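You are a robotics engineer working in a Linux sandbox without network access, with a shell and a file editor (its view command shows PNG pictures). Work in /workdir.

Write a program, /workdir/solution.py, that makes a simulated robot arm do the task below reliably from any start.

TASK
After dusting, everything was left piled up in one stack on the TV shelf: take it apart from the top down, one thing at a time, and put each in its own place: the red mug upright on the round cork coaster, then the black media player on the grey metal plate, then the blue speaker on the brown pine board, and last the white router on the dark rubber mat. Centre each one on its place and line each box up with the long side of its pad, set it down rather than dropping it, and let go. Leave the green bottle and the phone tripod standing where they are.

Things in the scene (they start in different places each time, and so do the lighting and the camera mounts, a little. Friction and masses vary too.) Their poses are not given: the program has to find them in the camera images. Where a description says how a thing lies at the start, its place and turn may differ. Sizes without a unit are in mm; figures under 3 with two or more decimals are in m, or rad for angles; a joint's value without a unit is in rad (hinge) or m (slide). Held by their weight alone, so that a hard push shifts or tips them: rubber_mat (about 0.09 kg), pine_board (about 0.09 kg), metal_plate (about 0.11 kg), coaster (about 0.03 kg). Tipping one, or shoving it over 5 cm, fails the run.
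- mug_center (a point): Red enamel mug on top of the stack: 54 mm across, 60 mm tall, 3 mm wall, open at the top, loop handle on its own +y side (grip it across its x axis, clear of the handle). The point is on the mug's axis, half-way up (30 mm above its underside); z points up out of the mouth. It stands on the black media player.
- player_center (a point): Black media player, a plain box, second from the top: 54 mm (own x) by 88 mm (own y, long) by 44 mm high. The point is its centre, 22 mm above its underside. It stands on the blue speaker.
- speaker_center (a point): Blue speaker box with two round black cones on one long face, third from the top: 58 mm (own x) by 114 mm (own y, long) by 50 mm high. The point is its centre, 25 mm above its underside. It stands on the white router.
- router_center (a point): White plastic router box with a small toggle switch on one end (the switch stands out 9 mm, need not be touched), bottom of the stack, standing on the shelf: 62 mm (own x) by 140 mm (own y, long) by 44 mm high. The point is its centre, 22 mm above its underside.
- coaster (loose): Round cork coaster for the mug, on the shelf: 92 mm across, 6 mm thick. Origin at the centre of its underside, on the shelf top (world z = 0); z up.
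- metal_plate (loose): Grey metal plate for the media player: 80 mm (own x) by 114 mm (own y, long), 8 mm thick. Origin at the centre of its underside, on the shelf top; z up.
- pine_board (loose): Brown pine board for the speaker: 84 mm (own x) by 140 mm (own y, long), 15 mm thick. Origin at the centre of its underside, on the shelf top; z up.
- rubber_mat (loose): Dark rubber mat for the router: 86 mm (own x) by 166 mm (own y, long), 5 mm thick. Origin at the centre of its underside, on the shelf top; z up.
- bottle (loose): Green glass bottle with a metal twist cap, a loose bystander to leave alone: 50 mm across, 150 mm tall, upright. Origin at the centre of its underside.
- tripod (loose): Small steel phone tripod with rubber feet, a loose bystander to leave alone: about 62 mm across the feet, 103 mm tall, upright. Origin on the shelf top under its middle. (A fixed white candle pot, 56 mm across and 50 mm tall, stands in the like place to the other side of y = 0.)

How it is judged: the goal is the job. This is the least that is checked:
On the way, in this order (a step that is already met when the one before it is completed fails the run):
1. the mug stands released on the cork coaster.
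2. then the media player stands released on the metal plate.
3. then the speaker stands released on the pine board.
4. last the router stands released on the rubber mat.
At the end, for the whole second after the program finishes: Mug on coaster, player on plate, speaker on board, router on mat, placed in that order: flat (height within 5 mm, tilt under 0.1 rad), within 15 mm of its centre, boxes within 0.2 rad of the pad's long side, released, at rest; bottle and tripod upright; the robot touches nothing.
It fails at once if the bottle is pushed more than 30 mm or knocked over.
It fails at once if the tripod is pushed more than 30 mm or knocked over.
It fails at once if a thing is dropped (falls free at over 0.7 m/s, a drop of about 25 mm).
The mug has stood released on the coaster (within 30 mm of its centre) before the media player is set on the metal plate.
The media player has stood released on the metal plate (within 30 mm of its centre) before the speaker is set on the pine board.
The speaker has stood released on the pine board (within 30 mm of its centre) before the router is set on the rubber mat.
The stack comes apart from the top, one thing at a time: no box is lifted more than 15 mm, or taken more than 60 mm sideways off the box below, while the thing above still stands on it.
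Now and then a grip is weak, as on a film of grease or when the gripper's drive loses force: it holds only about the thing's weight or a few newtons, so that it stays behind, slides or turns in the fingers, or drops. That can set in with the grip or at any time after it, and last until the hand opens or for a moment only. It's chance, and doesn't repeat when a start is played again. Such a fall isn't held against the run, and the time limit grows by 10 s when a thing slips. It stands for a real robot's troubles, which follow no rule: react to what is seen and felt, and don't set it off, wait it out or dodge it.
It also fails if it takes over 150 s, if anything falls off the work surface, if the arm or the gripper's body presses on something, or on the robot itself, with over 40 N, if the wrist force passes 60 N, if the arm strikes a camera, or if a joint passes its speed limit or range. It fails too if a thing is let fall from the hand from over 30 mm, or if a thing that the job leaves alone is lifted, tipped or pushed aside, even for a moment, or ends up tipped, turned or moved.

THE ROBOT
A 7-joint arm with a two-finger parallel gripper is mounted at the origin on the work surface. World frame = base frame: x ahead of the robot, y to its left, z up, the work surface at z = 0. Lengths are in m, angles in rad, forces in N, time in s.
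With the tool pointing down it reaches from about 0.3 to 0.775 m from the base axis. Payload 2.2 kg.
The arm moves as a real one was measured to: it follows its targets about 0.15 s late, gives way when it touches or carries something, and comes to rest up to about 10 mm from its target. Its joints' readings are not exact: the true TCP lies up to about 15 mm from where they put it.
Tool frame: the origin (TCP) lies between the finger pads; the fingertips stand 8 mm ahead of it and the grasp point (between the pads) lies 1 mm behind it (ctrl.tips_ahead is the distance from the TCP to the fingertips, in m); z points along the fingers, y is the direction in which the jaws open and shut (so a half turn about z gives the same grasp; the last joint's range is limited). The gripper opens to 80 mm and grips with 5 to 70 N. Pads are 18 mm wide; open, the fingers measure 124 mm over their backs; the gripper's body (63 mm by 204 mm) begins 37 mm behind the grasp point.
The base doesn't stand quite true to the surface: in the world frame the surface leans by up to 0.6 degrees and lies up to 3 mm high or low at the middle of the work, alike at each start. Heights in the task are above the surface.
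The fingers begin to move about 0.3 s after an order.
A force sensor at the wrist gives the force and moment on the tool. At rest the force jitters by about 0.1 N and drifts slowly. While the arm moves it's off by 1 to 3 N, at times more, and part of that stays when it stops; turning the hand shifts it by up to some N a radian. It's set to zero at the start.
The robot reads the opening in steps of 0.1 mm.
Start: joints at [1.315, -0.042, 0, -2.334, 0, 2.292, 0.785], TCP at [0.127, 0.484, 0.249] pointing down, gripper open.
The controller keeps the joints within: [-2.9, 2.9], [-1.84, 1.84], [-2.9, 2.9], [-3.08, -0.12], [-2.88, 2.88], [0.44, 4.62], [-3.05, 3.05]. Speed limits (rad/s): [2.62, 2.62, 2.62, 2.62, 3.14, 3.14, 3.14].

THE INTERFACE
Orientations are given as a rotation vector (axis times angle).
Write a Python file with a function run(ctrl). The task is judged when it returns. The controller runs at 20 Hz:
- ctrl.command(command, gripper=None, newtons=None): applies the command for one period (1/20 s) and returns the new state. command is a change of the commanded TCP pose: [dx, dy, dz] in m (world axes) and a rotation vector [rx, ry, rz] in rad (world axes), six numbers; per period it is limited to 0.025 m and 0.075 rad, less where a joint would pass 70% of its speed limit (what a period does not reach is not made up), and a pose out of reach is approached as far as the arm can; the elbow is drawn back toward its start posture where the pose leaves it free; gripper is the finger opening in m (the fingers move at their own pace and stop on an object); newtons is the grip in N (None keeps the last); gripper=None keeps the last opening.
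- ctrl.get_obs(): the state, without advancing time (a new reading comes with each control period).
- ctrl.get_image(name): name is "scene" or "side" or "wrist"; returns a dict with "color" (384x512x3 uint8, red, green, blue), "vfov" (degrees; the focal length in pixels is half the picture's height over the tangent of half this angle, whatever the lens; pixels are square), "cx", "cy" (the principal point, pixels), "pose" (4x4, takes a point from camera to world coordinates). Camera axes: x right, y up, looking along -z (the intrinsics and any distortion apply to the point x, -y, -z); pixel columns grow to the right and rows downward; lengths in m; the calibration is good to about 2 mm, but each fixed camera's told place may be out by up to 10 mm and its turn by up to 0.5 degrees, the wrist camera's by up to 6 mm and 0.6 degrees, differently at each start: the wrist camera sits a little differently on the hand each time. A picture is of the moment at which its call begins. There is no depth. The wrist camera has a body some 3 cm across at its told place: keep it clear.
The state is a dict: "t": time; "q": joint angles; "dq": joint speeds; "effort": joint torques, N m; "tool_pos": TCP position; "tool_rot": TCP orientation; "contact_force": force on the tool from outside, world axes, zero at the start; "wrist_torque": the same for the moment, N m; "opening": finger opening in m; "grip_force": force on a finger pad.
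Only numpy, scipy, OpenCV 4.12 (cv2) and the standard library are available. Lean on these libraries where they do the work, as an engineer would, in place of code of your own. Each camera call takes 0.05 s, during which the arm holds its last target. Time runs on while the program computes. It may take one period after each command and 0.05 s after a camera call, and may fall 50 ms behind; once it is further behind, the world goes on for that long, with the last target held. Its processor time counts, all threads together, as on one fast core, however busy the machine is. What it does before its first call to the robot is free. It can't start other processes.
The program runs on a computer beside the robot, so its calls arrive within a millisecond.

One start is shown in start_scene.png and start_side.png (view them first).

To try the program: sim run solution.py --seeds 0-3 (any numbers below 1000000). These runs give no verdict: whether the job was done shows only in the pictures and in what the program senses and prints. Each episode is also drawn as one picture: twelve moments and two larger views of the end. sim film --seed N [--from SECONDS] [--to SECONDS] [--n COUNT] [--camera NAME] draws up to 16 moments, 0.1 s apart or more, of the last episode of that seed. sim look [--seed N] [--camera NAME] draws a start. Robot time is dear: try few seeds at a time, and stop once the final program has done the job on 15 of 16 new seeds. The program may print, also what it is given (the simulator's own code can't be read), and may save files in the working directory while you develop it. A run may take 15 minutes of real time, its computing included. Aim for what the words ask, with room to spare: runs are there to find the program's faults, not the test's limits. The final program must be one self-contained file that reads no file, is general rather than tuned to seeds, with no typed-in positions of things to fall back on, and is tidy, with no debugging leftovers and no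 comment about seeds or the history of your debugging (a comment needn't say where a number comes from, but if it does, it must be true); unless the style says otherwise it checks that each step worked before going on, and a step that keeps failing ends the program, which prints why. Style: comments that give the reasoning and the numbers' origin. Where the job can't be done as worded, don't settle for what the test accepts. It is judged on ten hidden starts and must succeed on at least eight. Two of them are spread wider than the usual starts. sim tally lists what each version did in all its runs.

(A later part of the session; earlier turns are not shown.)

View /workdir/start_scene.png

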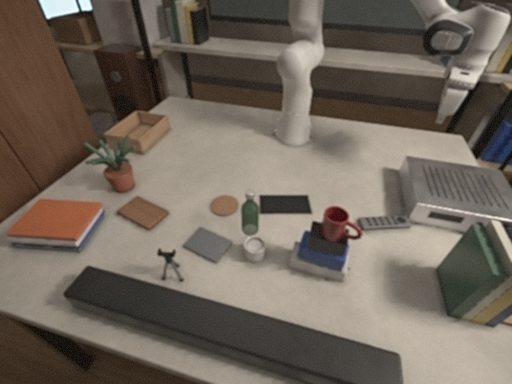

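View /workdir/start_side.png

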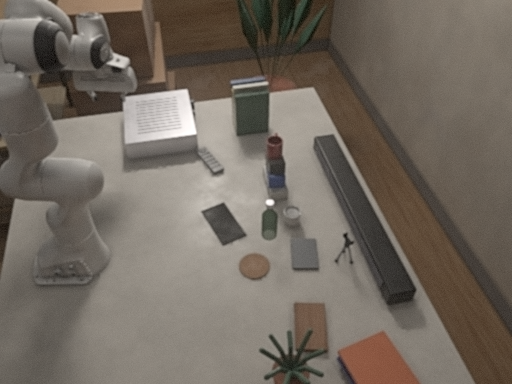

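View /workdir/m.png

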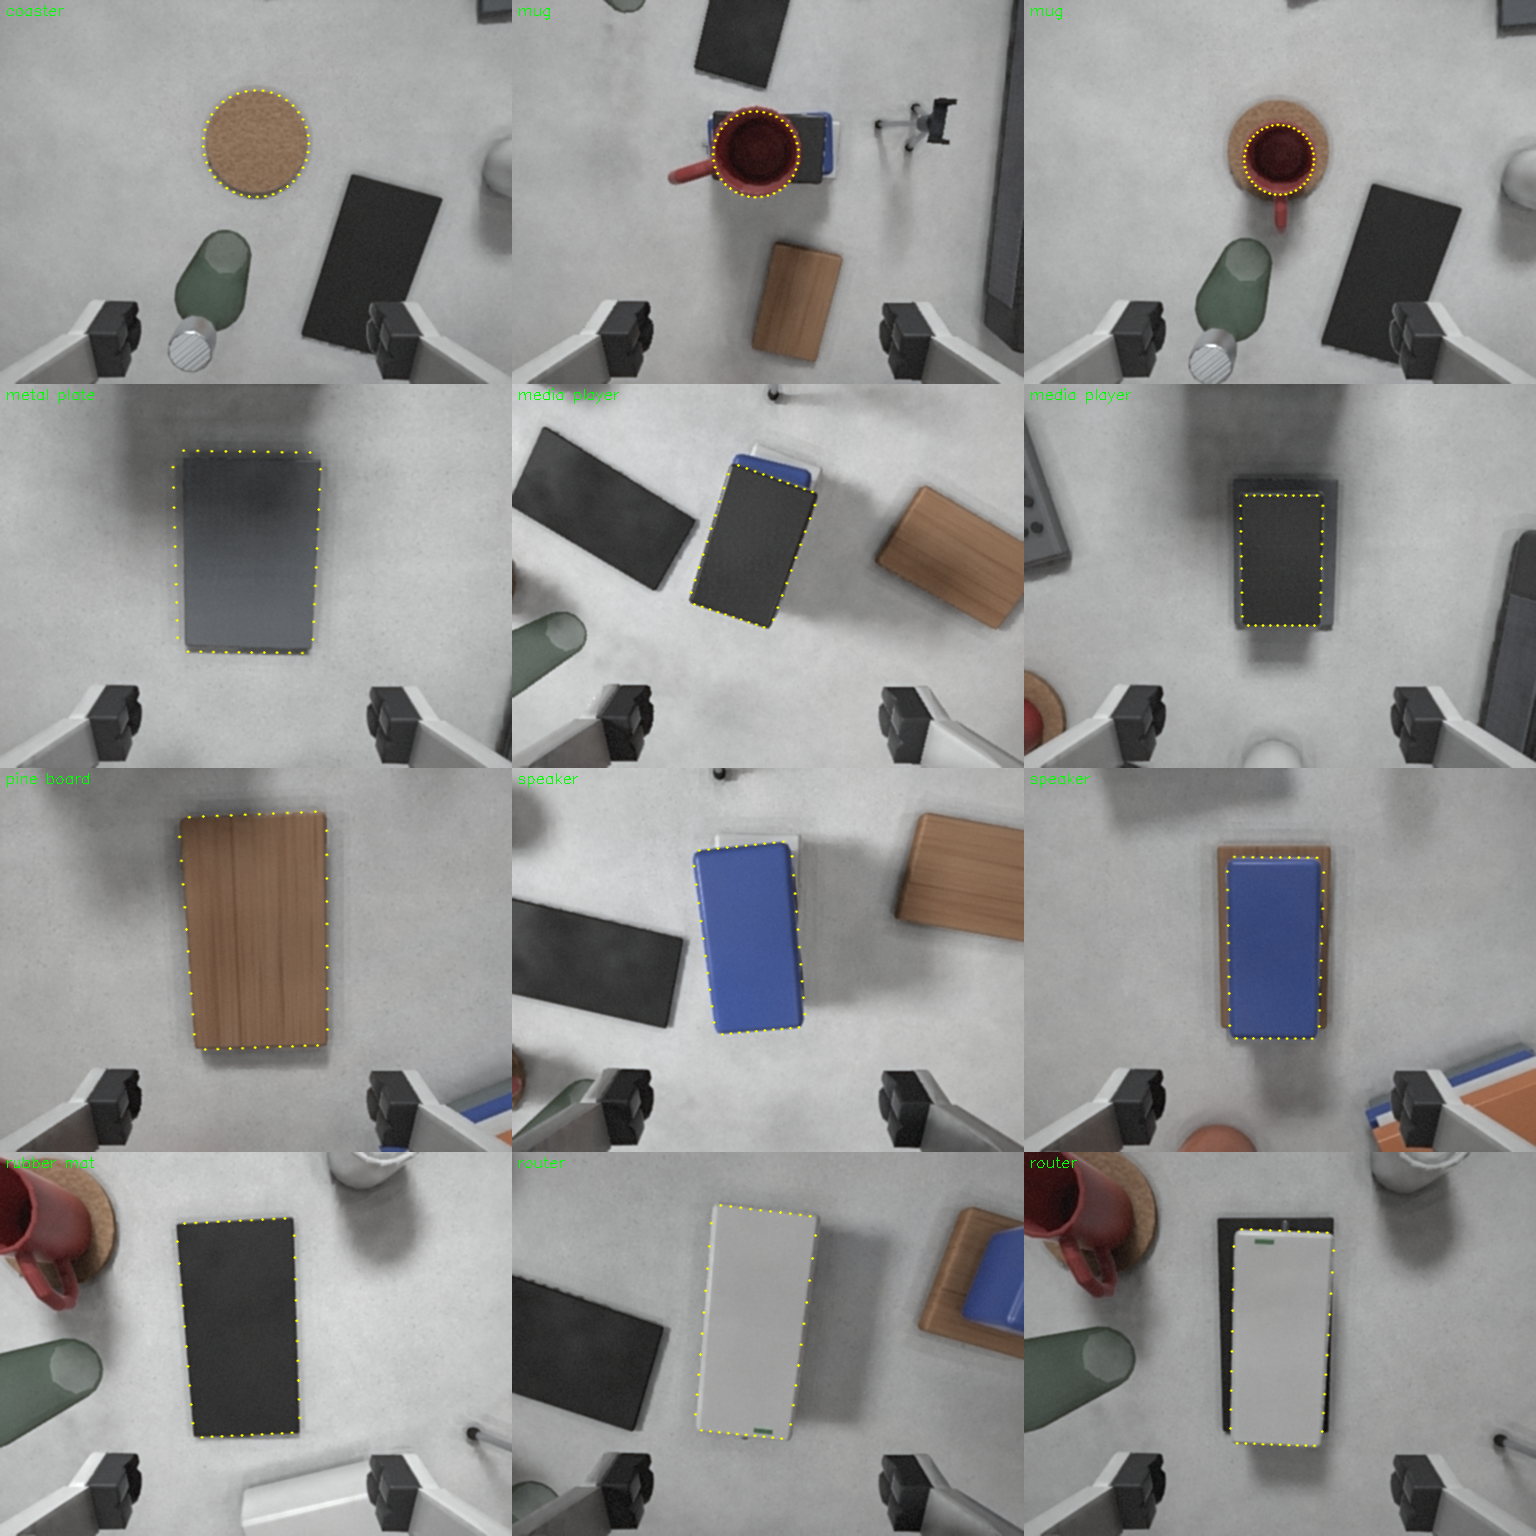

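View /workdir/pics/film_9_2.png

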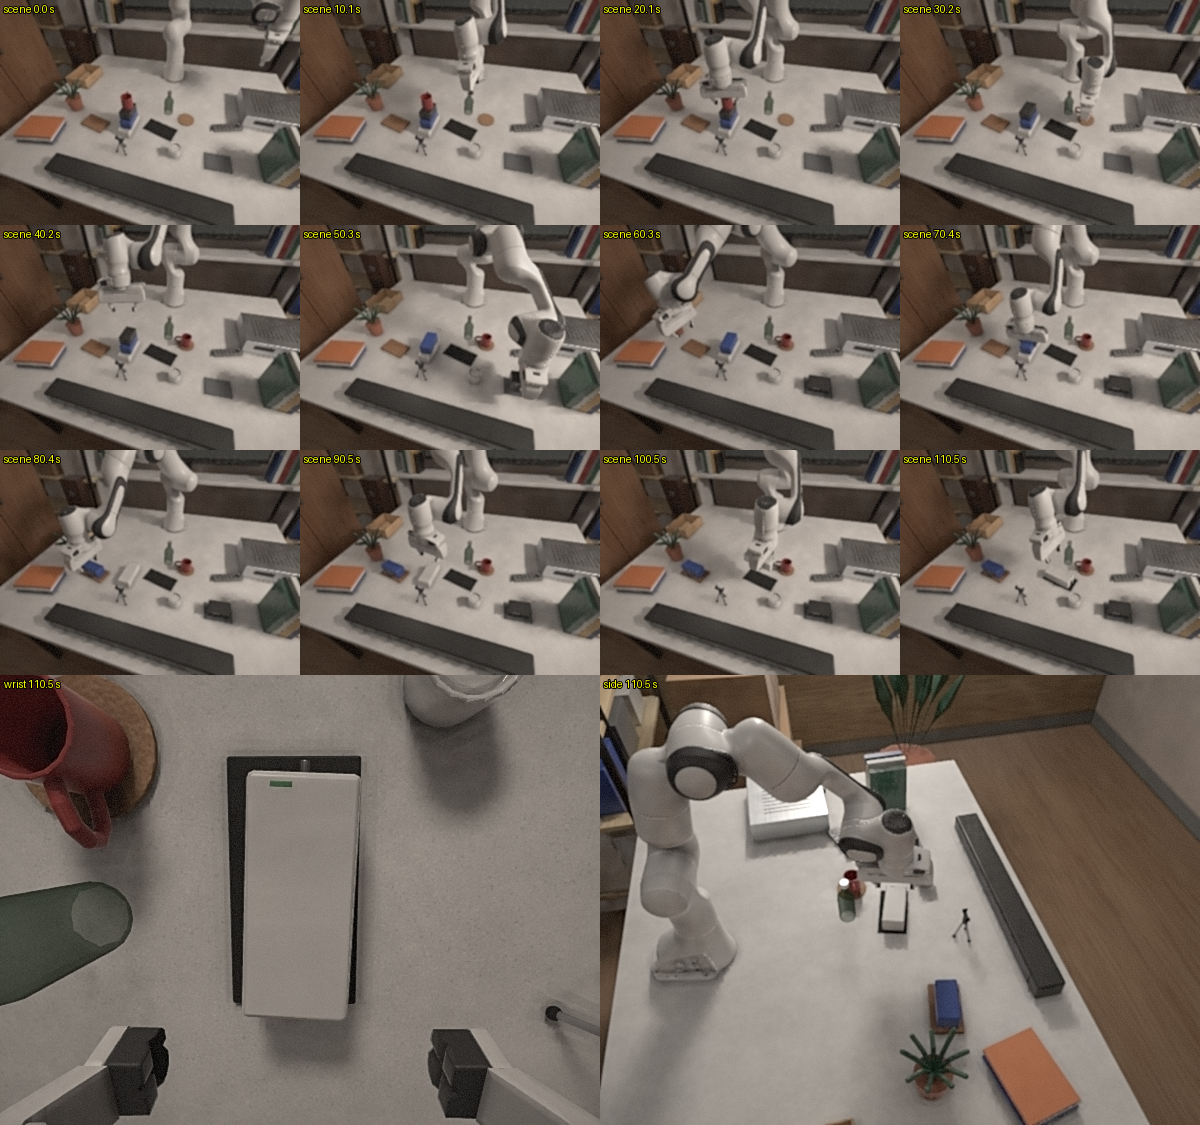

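```bash
cd /workdir; cat > lg.py <<'E'
import pickle,sys,numpy as np
from scipy.spatial.transform import Rotation as R
np.set_printoptions(precision=1,suppress=True,linewidth=200,floatmode='fixed')
D=pickle.load(open(f'data/run{sys.argv[1]}.pkl','rb'));a,b=float(sys.argv[2]),float(sys.argv[3]);st=int(sys.argv[4]) if len(sys.argv)>4 else 1
c=np.array(D['log'][0][2]['tool_pos'])
for i,(d,k,o) in enumerate(D['log']):
    c=c+d[:3]
    if a<=o['t']<=b and i%st==0: print('%.2f'%o['t'],o['tool_pos']*1000,'lead',(c-o['tool_pos'])*1000,'rot',R.from_rotvec(o['tool_rot']).as_euler('ZYX')[:2]*1000,'F',o['contact_force'],'M',o['wrist_torque']*100,'op %.1f %.1f'%(o['opening']*1000,o['grip_force']),k or '')
E
python3 lg.py 2 67 81 3; python3 - <<'E'
import pickle,cv2,numpy as np
D=pickle.load(open('data/run2.pkl','rb'));W=[i[1]['color'][...,::-1] for i in D['img'][7:]]
print(len(W),[np.percentile(w[...,1],[50,70,85]) for w in W])
cv2.imwrite('m2.png',np.vstack([np.hstack([cv2.resize(W[k][60:220,170:340],None,fx=3,fy=3,interpolation=cv2.INTER_NEAREST) for k in ks]) for ks in ((0,1,4),(5,6,9))]))
cv2.imwrite('m.png',np.vstack([np.hstack([W[k] for k in ks]) for ks in ((2,7,12),(3,8,13),(17,18,19))]))
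E
```

View /workdir/m2.png

View /workdir/m.png

```text
67.01 [ 558.1 -131.7  155.5] lead [ 2.9 -2.2 -3.8] rot [60.5 -3.2] F [-0.2  0.2 -0.2] M [-0.2 -1.3 -0.1] op 80.0 0.0 
67.16 [ 557.9 -131.7  154.3] lead [  3.8  -2.3 -10.2] rot [60.5 -3.6] F [-0.6  0.1  0.4] M [-0.1 -1.2 -0.6] op 80.0 0.0 
67.31 [ 557.5 -131.6  147.3] lead [  5.0  -2.5 -16.2] rot [60.5 -1.7] F [ 0.2 -0.5  0.2] M [-0.9  0.1 -0.3] op 80.0 0.0 
67.46 [ 557.4 -131.8  133.8] lead [  6.1  -2.5 -17.1] rot [60.6  0.9] F [-0.7 -0.1 -1.0] M [-0.0 -2.2  0.6] op 80.0 0.0 
67.61 [ 557.2 -131.9  117.8] lead [  7.1  -2.4 -14.8] rot [60.8  2.2] F [-0.5 -0.0  0.0] M [-0.1 -2.2  0.4] op 80.0 0.0 
67.76 [ 557.2 -131.8  103.8] lead [  8.2  -2.5 -13.6] rot [61.3  1.4] F [-0.3 -0.8 -0.7] M [ 0.9 -0.5  0.4] op 80.0 0.0 
67.91 [ 557.5 -131.6   91.8] lead [  8.8  -2.9 -14.0] rot [62.2  0.4] F [ 0.6  1.2 -0.5] M [ 0.7 -0.4 -0.3] op 80.0 0.0 
68.06 [ 558.4 -131.6   80.3] lead [  8.7  -3.0 -10.8] rot [62.8  0.4] F [-1.2  0.3  0.8] M [-0.6 -0.7  0.3] op 80.0 0.0 
68.21 [ 559.8 -131.8   71.3] lead [ 7.8 -2.9 -5.2] rot [63.3  0.6] F [ 0.6  0.3 -0.1] M [ 0.4 -2.0 -0.6] op 80.0 0.0 
68.36 [ 561.2 -132.2   67.5] lead [ 6.2 -2.5 -1.4] rot [63.0  0.4] F [ 0.2 -0.2 -0.3] M [ 1.6 -1.3  0.6] op 80.0 0.0 
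68.51 [ 562.1 -132.7   67.9] lead [ 4.4 -1.8 -1.5] rot [62.0 -1.6] F [-0.0 -0.0 -0.0] M [ 0.6 -0.8 -0.3] op 80.0 0.0 
68.66 [ 562.1 -132.9   67.9] lead [ 3.3 -1.2 -1.5] rot [60.8 -2.2] F [-0.2  0.1 -0.1] M [-0.1 -0.3 -0.4] op 80.0 0.0 
68.81 [ 562.1 -132.8   67.9] lead [ 2.1 -0.8 -1.5] rot [60.3 -2.6] F [-0.1  0.2 -0.0] M [-0.4 -0.3 -0.6] op 80.0 0.0 
68.96 [ 562.2 -132.6   67.9] lead [ 0.9 -0.7 -1.5] rot [61.0 -2.9] F [0.0 0.0 0.2] M [-0.6 -0.7 -0.6] op 80.0 0.0 
69.11 [ 562.0 -132.4   67.7] lead [-0.1 -0.5 -1.3] rot [62.6 -2.7] F [-0.2  0.1  0.1] M [-0.4 -1.8 -0.5] op 80.0 0.0 
69.26 [ 561.2 -132.3   67.1] lead [-0.3 -0.5 -0.5] rot [63.8 -1.2] F [-0.3 -0.0 -0.1] M [-0.9 -1.0 -1.5] op 80.0 0.0 
69.41 [ 560.6 -132.1   66.7] lead [-0.2 -0.5  0.4] rot [64.2 -0.1] F [-0.6  0.1 -0.2] M [-1.7 -0.8 -1.5] op 80.0 0.0 
69.56 [ 560.5 -132.1   66.6] lead [-0.4 -0.5  1.2] rot [64.2  0.1] F [-0.4  0.1  0.1] M [-0.7 -0.9 -1.2] op 80.0 0.0 
69.71 [ 560.5 -132.1   66.6] lead [-0.6 -0.5  1.9] rot [64.3  0.1] F [-0.3 -0.0  0.3] M [-1.9 -1.6 -1.7] op 80.0 0.0 
69.86 [ 560.5 -132.1   66.6] lead [-0.7 -0.5  2.1] rot [64.3  0.1] F [-0.5  0.1  0.1] M [ 0.1 -1.3 -0.8] op 80.0 0.0 
70.01 [ 560.5 -132.1   66.6] lead [-0.7 -0.5  2.1] rot [64.3  0.1] F [-0.3 -0.0  0.2] M [-0.1 -1.7  1.1] op 80.0 0.0 
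70.16 [ 560.5 -132.1   66.6] lead [-0.7 -0.5  2.1] rot [64.3  0.1] F [-0.4  0.0  0.1] M [-0.4 -0.4 -1.0] op 80.0 0.0 
70.31 [ 560.5 -132.1   66.6] lead [-0.7 -0.5  2.1] rot [64.3  0.1] F [-0.4 -0.1 -0.1] M [-1.7 -0.5  0.0] op 69.1 0.0 
70.46 [ 560.5 -131.9   66.6] lead [-0.8 -0.7  2.1] rot [64.6  0.0] F [-0.2  0.2  0.3] M [-3.5 -6.3  0.7] op 57.8 39.9 
70.61 [ 560.5 -131.8   66.6] lead [-0.8 -0.7  2.1] rot [64.7  0.0] F [-0.1  0.2  0.6] M [-6.7 -5.7 -1.0] op 57.8 39.9 
70.81 [ 560.5 -131.8   66.6] lead [-0.8 -0.7  5.1] rot [64.6  0.0] F [-0.5  0.0  0.6] M [-6.4 -4.6 -0.0] op 57.8 39.9 
70.96 [ 560.6 -131.9   66.8] lead [-0.8 -0.7 12.2] rot [64.6 -0.1] F [-0.3 -0.2 -3.2] M [-2.0 -4.8 -0.5] op 57.8 39.9 
71.11 [ 561.6 -132.2   69.0] lead [-1.8 -0.3 17.8] rot [64.4 -3.9] F [-0.9 -0.2 -4.4] M [-1.4  1.1 -1.3] op 57.8 39.9 
71.26 [ 564.8 -133.0   76.8] lead [-5.1  0.5 13.7] rot [ 64.3 -16.2] F [-0.1  0.0 -2.9] M [-3.1 -4.1 -1.2] op 57.8 39.9 
71.41 [ 565.4 -133.1   82.4] lead [-5.6  0.6  8.3] rot [ 64.3 -19.3] F [-0.9 -0.2 -3.4] M [-2.0 -0.6 -0.5] op 57.8 39.9 
71.56 [ 564.2 -132.8   82.5] lead [-4.4  0.3  8.2] rot [ 64.3 -17.6] F [-0.4 -0.0 -3.7] M [-1.5  1.9 -0.3] op 57.8 39.9 
71.71 [ 563.5 -132.7   82.0] lead [-4.1 -0.4 10.3] rot [ 64.3 -16.3] F [-0.4  0.2 -3.4] M [-0.8  1.4 -0.8] op 57.8 39.9 
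71.86 [ 563.3 -133.3   82.6] lead [-3.9 -8.1 14.5] rot [ 69.5 -16.0] F [-0.4  0.9 -3.8] M [ 5.1 -0.2 -1.8] op 57.8 39.9 
72.01 [ 562.0 -140.5   86.8] lead [ -0.7 -19.7  14.9] rot [113.6 -13.4] F [-0.4  2.0 -4.9] M [10.0  3.6 -2.6] op 57.8 39.9 
72.16 [ 562.2 -159.6   94.1] lead [  3.0 -27.6   9.7] rot [215.9 -11.2] F [ 1.0  0.3 -1.5] M [ 7.0 -1.4 -1.7] op 57.8 39.9 
72.31 [ 562.1 -187.2  102.4] lead [  8.2 -27.2   0.6] rot [374.6  -7.5] F [ 0.9 -1.1 -0.8] M [-5.9  2.5 -0.1] op 57.8 39.9 
72.46 [ 564.1 -214.5  105.3] lead [ 12.7 -26.9  -5.2] rot [557.3  -1.8] F [ 0.7  0.9 -1.5] M [-6.8  3.3 -1.0] op 57.8 39.9 
72.61 [ 569.8 -239.5  101.4] lead [ 13.6 -29.2  -4.1] rot [747.4   4.0] F [-1.5  1.2 -4.1] M [-2.6  0.8  1.3] op 57.8 39.9 
72.76 [ 576.9 -265.7   96.8] lead [ 12.3 -30.6  -3.5] rot [938.5   8.7] F [-1.4 -0.3 -4.1] M [-2.3 -2.9 -0.2] op 57.8 39.9 
72.91 [ 582.6 -293.1   93.1] lead [ 10.5 -24.9  -6.2] rot [1125.0   11.8] F [-1.8 -1.0 -4.8] M [-8.0 -4.8  0.8] op 57.8 39.9 
73.06 [ 586.2 -315.5   86.2] lead [  8.9 -13.8  -5.7] rot [1277.4    9.6] F [ 0.0 -1.1 -3.5] M [-15.3  -1.6   2.4] op 57.8 39.9 
73.21 [ 589.5 -326.6   77.9] lead [ 5.9 -4.6  1.1] rot [1370.6    3.2] F [-0.6 -0.1 -3.3] M [-16.5  -0.6   1.3] op 57.8 39.9 
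73.36 [ 592.5 -328.4   74.2] lead [ 1.9 -2.9  6.5] rot [1405.6    0.4] F [ 0.4 -0.1 -4.0] M [-7.7 -4.1  0.3] op 57.8 39.9 
73.51 [ 593.8 -328.9   75.7] lead [-1.7 -2.4  7.1] rot [1408.6    0.8] F [-0.2  0.2 -3.0] M [-7.5 -0.5  0.0] op 57.8 39.9 
73.66 [ 593.9 -329.3   75.9] lead [-4.6 -1.7  8.3] rot [1408.2    1.3] F [ 0.1  0.4 -3.5] M [-6.8 -2.9  0.2] op 57.8 39.9 
73.81 [ 592.9 -331.0   75.7] lead [-6.2  0.6  9.9] rot [1403.5    1.2] F [ 0.1 -0.2 -3.8] M [-7.5  0.3  0.6] op 57.8 39.9 
73.96 [ 591.8 -332.1   75.9] lead [-7.1  3.3 11.1] rot [1393.7   -3.0] F [-0.1 -0.3 -3.4] M [-10.4  -1.9   0.4] op 57.8 39.9 
74.11 [ 590.1 -331.0   77.1] lead [-6.8  4.0 11.2] rot [1380.7   -6.9] F [-0.2 -0.4 -3.5] M [-11.2   0.6  -1.2] op 57.8 39.9 
74.26 [ 588.6 -328.4   78.8] lead [-5.7  2.3  9.9] rot [1368.4   -6.3] F [ 0.2  0.8 -3.5] M [-8.6 -0.5 -0.2] op 57.8 39.9 
74.41 [ 587.4 -326.6   79.9] lead [-4.2  0.1  8.4] rot [1360.9   -3.3] F [ 0.2  0.2 -3.6] M [-6.3 -1.3  0.6] op 57.8 39.9 
74.56 [ 586.5 -326.7   79.8] lead [-2.4 -0.9  7.6] rot [1358.0   -0.6] F [-0.1  0.0 -3.8] M [-8.7 -2.9  0.4] op 57.8 39.9 
74.71 [ 585.9 -327.6   79.6] lead [-0.5 -0.9  7.1] rot [1355.4    0.7] F [-0.2 -0.1 -3.6] M [-8.4 -1.5 -0.2] op 57.8 39.9 
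74.91 [ 585.8 -327.6   79.5] lead [-0.4 -0.8  7.2] rot [1353.5    0.7] F [-0.2  0.1 -3.6] M [-8.0 -2.4  1.5] op 57.8 39.9 
75.06 [ 585.9 -327.5   79.4] lead [ 0.6 -1.3  3.9] rot [1352.0    0.7] F [ 0.0 -0.0 -3.7] M [-7.4 -2.0  0.0] op 57.8 39.9 
75.21 [ 585.4 -327.1   78.8] lead [ 2.2 -2.2 -3.5] rot [1350.8    0.6] F [ 0.6 -0.1 -3.1] M [-7.5 -3.7  0.8] op 57.8 39.9 
75.36 [ 583.9 -326.0   74.5] lead [ 5.1 -3.8 -9.4] rot [1350.1    0.6] F [-0.5  0.6 -2.8] M [-7.2 -1.8  0.4] op 57.8 39.9 
75.51 [ 583.5 -325.6   64.3] lead [ 7.3 -5.2 -6.0] rot [1350.7    0.4] F [-0.2 -0.4 -3.8] M [-7.6 -1.6 -1.1] op 57.8 39.9 
75.66 [ 583.6 -325.8   55.0] lead [ 9.1 -6.1  1.5] rot [1354.4    0.3] F [-0.5  0.1 -4.3] M [-6.7  1.8 -0.6] op 57.8 39.9 
75.81 [ 585.6 -327.1   53.7] lead [ 9.7 -6.1  3.1] rot [1358.7    0.7] F [-1.0 -0.1 -4.1] M [-7.2  3.2 -0.5] op 57.8 39.9 
75.96 [ 588.9 -328.7   56.1] lead [ 7.5 -5.0  0.5] rot [1362.9    1.9] F [-0.1 -0.5 -3.0] M [-8.3 -0.3 -1.3] op 57.8 39.9 
76.11 [ 590.4 -329.3   56.1] lead [ 5.5 -4.1 -0.7] rot [1365.7    2.2] F [ 0.0  0.3 -3.3] M [-5.8  0.1 -0.2] op 57.8 39.9 
76.26 [ 590.4 -329.2   54.0] lead [ 4.6 -3.8  0.8] rot [1366.6    1.9] F [ 0.1  0.3 -3.9] M [-6.3  2.7  0.0] op 57.8 39.9 
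76.41 [ 590.2 -329.2   52.6] lead [ 4.0 -3.4  2.6] rot [1366.3    2.0] F [ 0.1  0.2 -3.4] M [-7.4  2.6 -1.0] op 57.8 39.9 
76.56 [ 590.3 -329.4   52.8] lead [ 3.1 -2.8  3.4] rot [1365.4    2.4] F [-0.1  0.3 -3.4] M [-7.0  0.3 -0.0] op 57.8 39.9 
76.71 [ 590.6 -329.5   53.0] lead [ 1.9 -2.2  3.9] rot [1364.6    2.5] F [ 0.0  0.3 -3.6] M [-6.7  1.2 -1.6] op 57.8 39.9 
76.86 [ 590.6 -329.5   53.0] lead [ 1.0 -1.8  4.6] rot [1364.2    2.5] F [-0.0  0.1 -3.5] M [-6.9  1.2 -0.3] op 57.8 39.9 
77.01 [ 590.2 -329.3   52.8] lead [ 0.4 -1.4  5.5] rot [1364.2    1.8] F [ 0.0 -0.0 -3.5] M [-6.8  1.0 -0.5] op 57.8 39.9 
77.16 [ 589.8 -329.1   52.9] lead [ 0.2 -1.3  6.2] rot [1364.3    0.7] F [ 0.1  0.0 -3.6] M [-7.4 -0.5  0.3] op 57.8 39.9 
77.31 [ 589.6 -329.0   53.0] lead [ 0.3 -1.4  6.1] rot [1364.5    0.0] F [ 0.2  0.1 -3.4] M [-7.5  0.3 -0.4] op 57.8 39.9 
77.46 [ 589.6 -328.9   53.0] lead [ 0.1 -1.3  4.1] rot [1364.6   -0.1] F [ 0.0  0.1 -3.6] M [-7.8  0.5 -0.4] op 57.8 39.9 
77.61 [ 589.3 -328.9   52.9] lead [ 0.1 -1.2  1.8] rot [1364.6   -0.3] F [ 0.2  0.1 -3.5] M [-8.0  0.6  0.3] op 57.8 39.9 
77.76 [ 589.0 -328.7   52.4] lead [ 0.2 -1.2 -0.1] rot [1364.6   -0.5] F [ 0.4  0.1 -3.3] M [-8.8 -1.0 -0.1] op 57.8 39.9 
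77.91 [ 588.2 -328.2   50.2] lead [ 0.9 -1.7 -0.3] rot [1364.6   -1.5] F [ 0.1  0.1 -3.5] M [-8.8 -0.3 -0.3] op 57.8 39.9 
78.06 [ 587.2 -327.7   47.5] lead [ 2.3 -2.4  0.0] rot [1364.6   -2.7] F [ 0.7  0.2 -4.2] M [-7.8 -1.0 -0.3] op 57.8 39.9 
78.21 [ 586.5 -327.3   45.4] lead [ 3.7 -3.2 -0.3] rot [1364.6   -3.8] F [ 0.3 -0.1 -3.7] M [-8.2 -2.7  0.5] op 57.8 39.9 
78.36 [ 585.8 -326.9   43.5] lead [ 5.3 -4.1 -0.8] rot [1364.5   -4.7] F [-0.0  0.1 -3.6] M [-9.0 -1.9  0.2] op 57.8 39.9 
78.51 [ 585.3 -326.6   42.1] lead [ 6.9 -5.0 -1.8] rot [1364.9   -5.1] F [-0.6  0.3 -1.4] M [-12.9  10.7  -3.1] op 57.8 39.9 
78.66 [ 585.8 -326.9   41.9] lead [ 7.6 -5.4 -2.8] rot [1364.6   -4.0] F [-0.2  0.3 -0.7] M [-10.7  10.5  -2.2] op 57.8 39.9 
78.81 [ 586.8 -327.4   41.6] lead [ 6.9 -5.1 -2.5] rot [1364.5   -2.0] F [-0.4  1.0 -0.3] M [-10.9  10.4  -4.2] op 57.8 39.9 
78.96 [ 587.2 -327.6   41.5] lead [ 6.6 -4.9 -2.4] rot [1364.2   -1.4] F [-0.6  1.0 -0.0] M [-11.0  11.5  -2.9] op 57.8 39.9 
79.11 [ 587.6 -327.8   41.7] lead [ 6.2 -4.7 -2.6] rot [1364.1   -1.5] F [ 0.2 -0.2  0.2] M [-6.4 -0.0 -0.3] op 64.0 0.0 
79.26 [ 588.1 -328.2   42.3] lead [ 5.7 -4.3 -3.2] rot [1364.2   -1.6] F [0.2 0.3 0.1] M [-6.4  1.5  0.3] op 77.6 0.0 
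79.41 [ 588.1 -328.2   42.3] lead [ 5.7 -4.3 -3.1] rot [1364.3   -1.8] F [ 0.1  0.1 -0.1] M [-5.5  2.0  0.1] op 79.9 0.0 
79.56 [ 588.1 -328.2   42.2] lead [ 5.7 -4.3 -0.3] rot [1364.3   -1.8] F [0.0 0.4 0.1] M [-5.9  1.6  0.3] op 80.0 0.0 
79.71 [ 589.4 -328.8   43.4] lead [ 4.4 -3.7  9.7] rot [1364.4   -0.9] F [ 0.3  0.5 -0.7] M [-4.8  4.0 -0.7] op 80.0 0.0 
79.86 [ 594.1 -331.4   49.4] lead [-0.3 -1.1 21.9] rot [1364.5    2.9] F [-0.8 -0.1 -1.1] M [-5.3  4.5 -0.5] op 80.0 0.0 
80.01 [ 598.8 -334.2   64.8] lead [-5.0  1.7 19.6] rot [1364.5    8.6] F [-0.1  0.2 -1.3] M [-1.1 16.8  0.4] op 80.0 0.4 
80.16 [ 600.1 -335.1   80.9] lead [-6.3  2.6  8.2] rot [1364.3    9.5] F [-1.1 -0.5 -1.0] M [-2.1 16.6  0.2] op 80.0 0.3 
80.31 [ 599.9 -334.5   87.4] lead [-8.0  3.6  7.7] rot [1364.4    9.1] F [ 0.4 -0.3  0.5] M [-3.9  3.5  0.3] op 80.0 0.0 
80.46 [ 598.5 -333.5   89.6] lead [-10.5  -0.6  27.9] rot [1364.8    7.0] F [ 0.7  0.2 -1.1] M [-2.1  4.8  0.2] op 80.0 0.0 
80.61 [ 595.4 -336.4  109.4] lead [-13.2  -9.6  41.3] rot [1363.3   -9.5] F [-0.4  2.7 -2.0] M [5.6 0.3 1.0] op 80.0 0.0 
80.76 [ 586.0 -351.4  147.8] lead [-8.8 -7.1 23.4] rot [1357.5  -60.2] F [-0.8  0.1 -0.9] M [-16.1   2.5   0.4] op 80.0 0.0 
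80.91 [ 574.7 -365.2  174.7] lead [ 2.3  4.0 -0.7] rot [1355.4 -135.1] F [-0.3 -1.2  3.6] M [-32.1  12.9   1.6] op 80.0 0.0 
20 [array([137., 141., 144.]), array([135., 140., 144.]), array([135., 185., 194.]), array([135., 139., 142.]), array([144., 149., 152.]), array([143., 150., 155.]), array([150., 160., 166.]), array([143., 200., 212.]), array([152., 208., 219.]), array([137., 145., 149.]), array([131., 136., 140.]), array([144., 157., 163.]), array([118., 168., 176.]), array([142., 156., 160.]), array([129., 134., 137.]), array([154., 162., 167.]), array([124., 130., 134.]), array([118., 124., 128.]), array([135., 142., 149.]), array([124., 129., 132.])]
```

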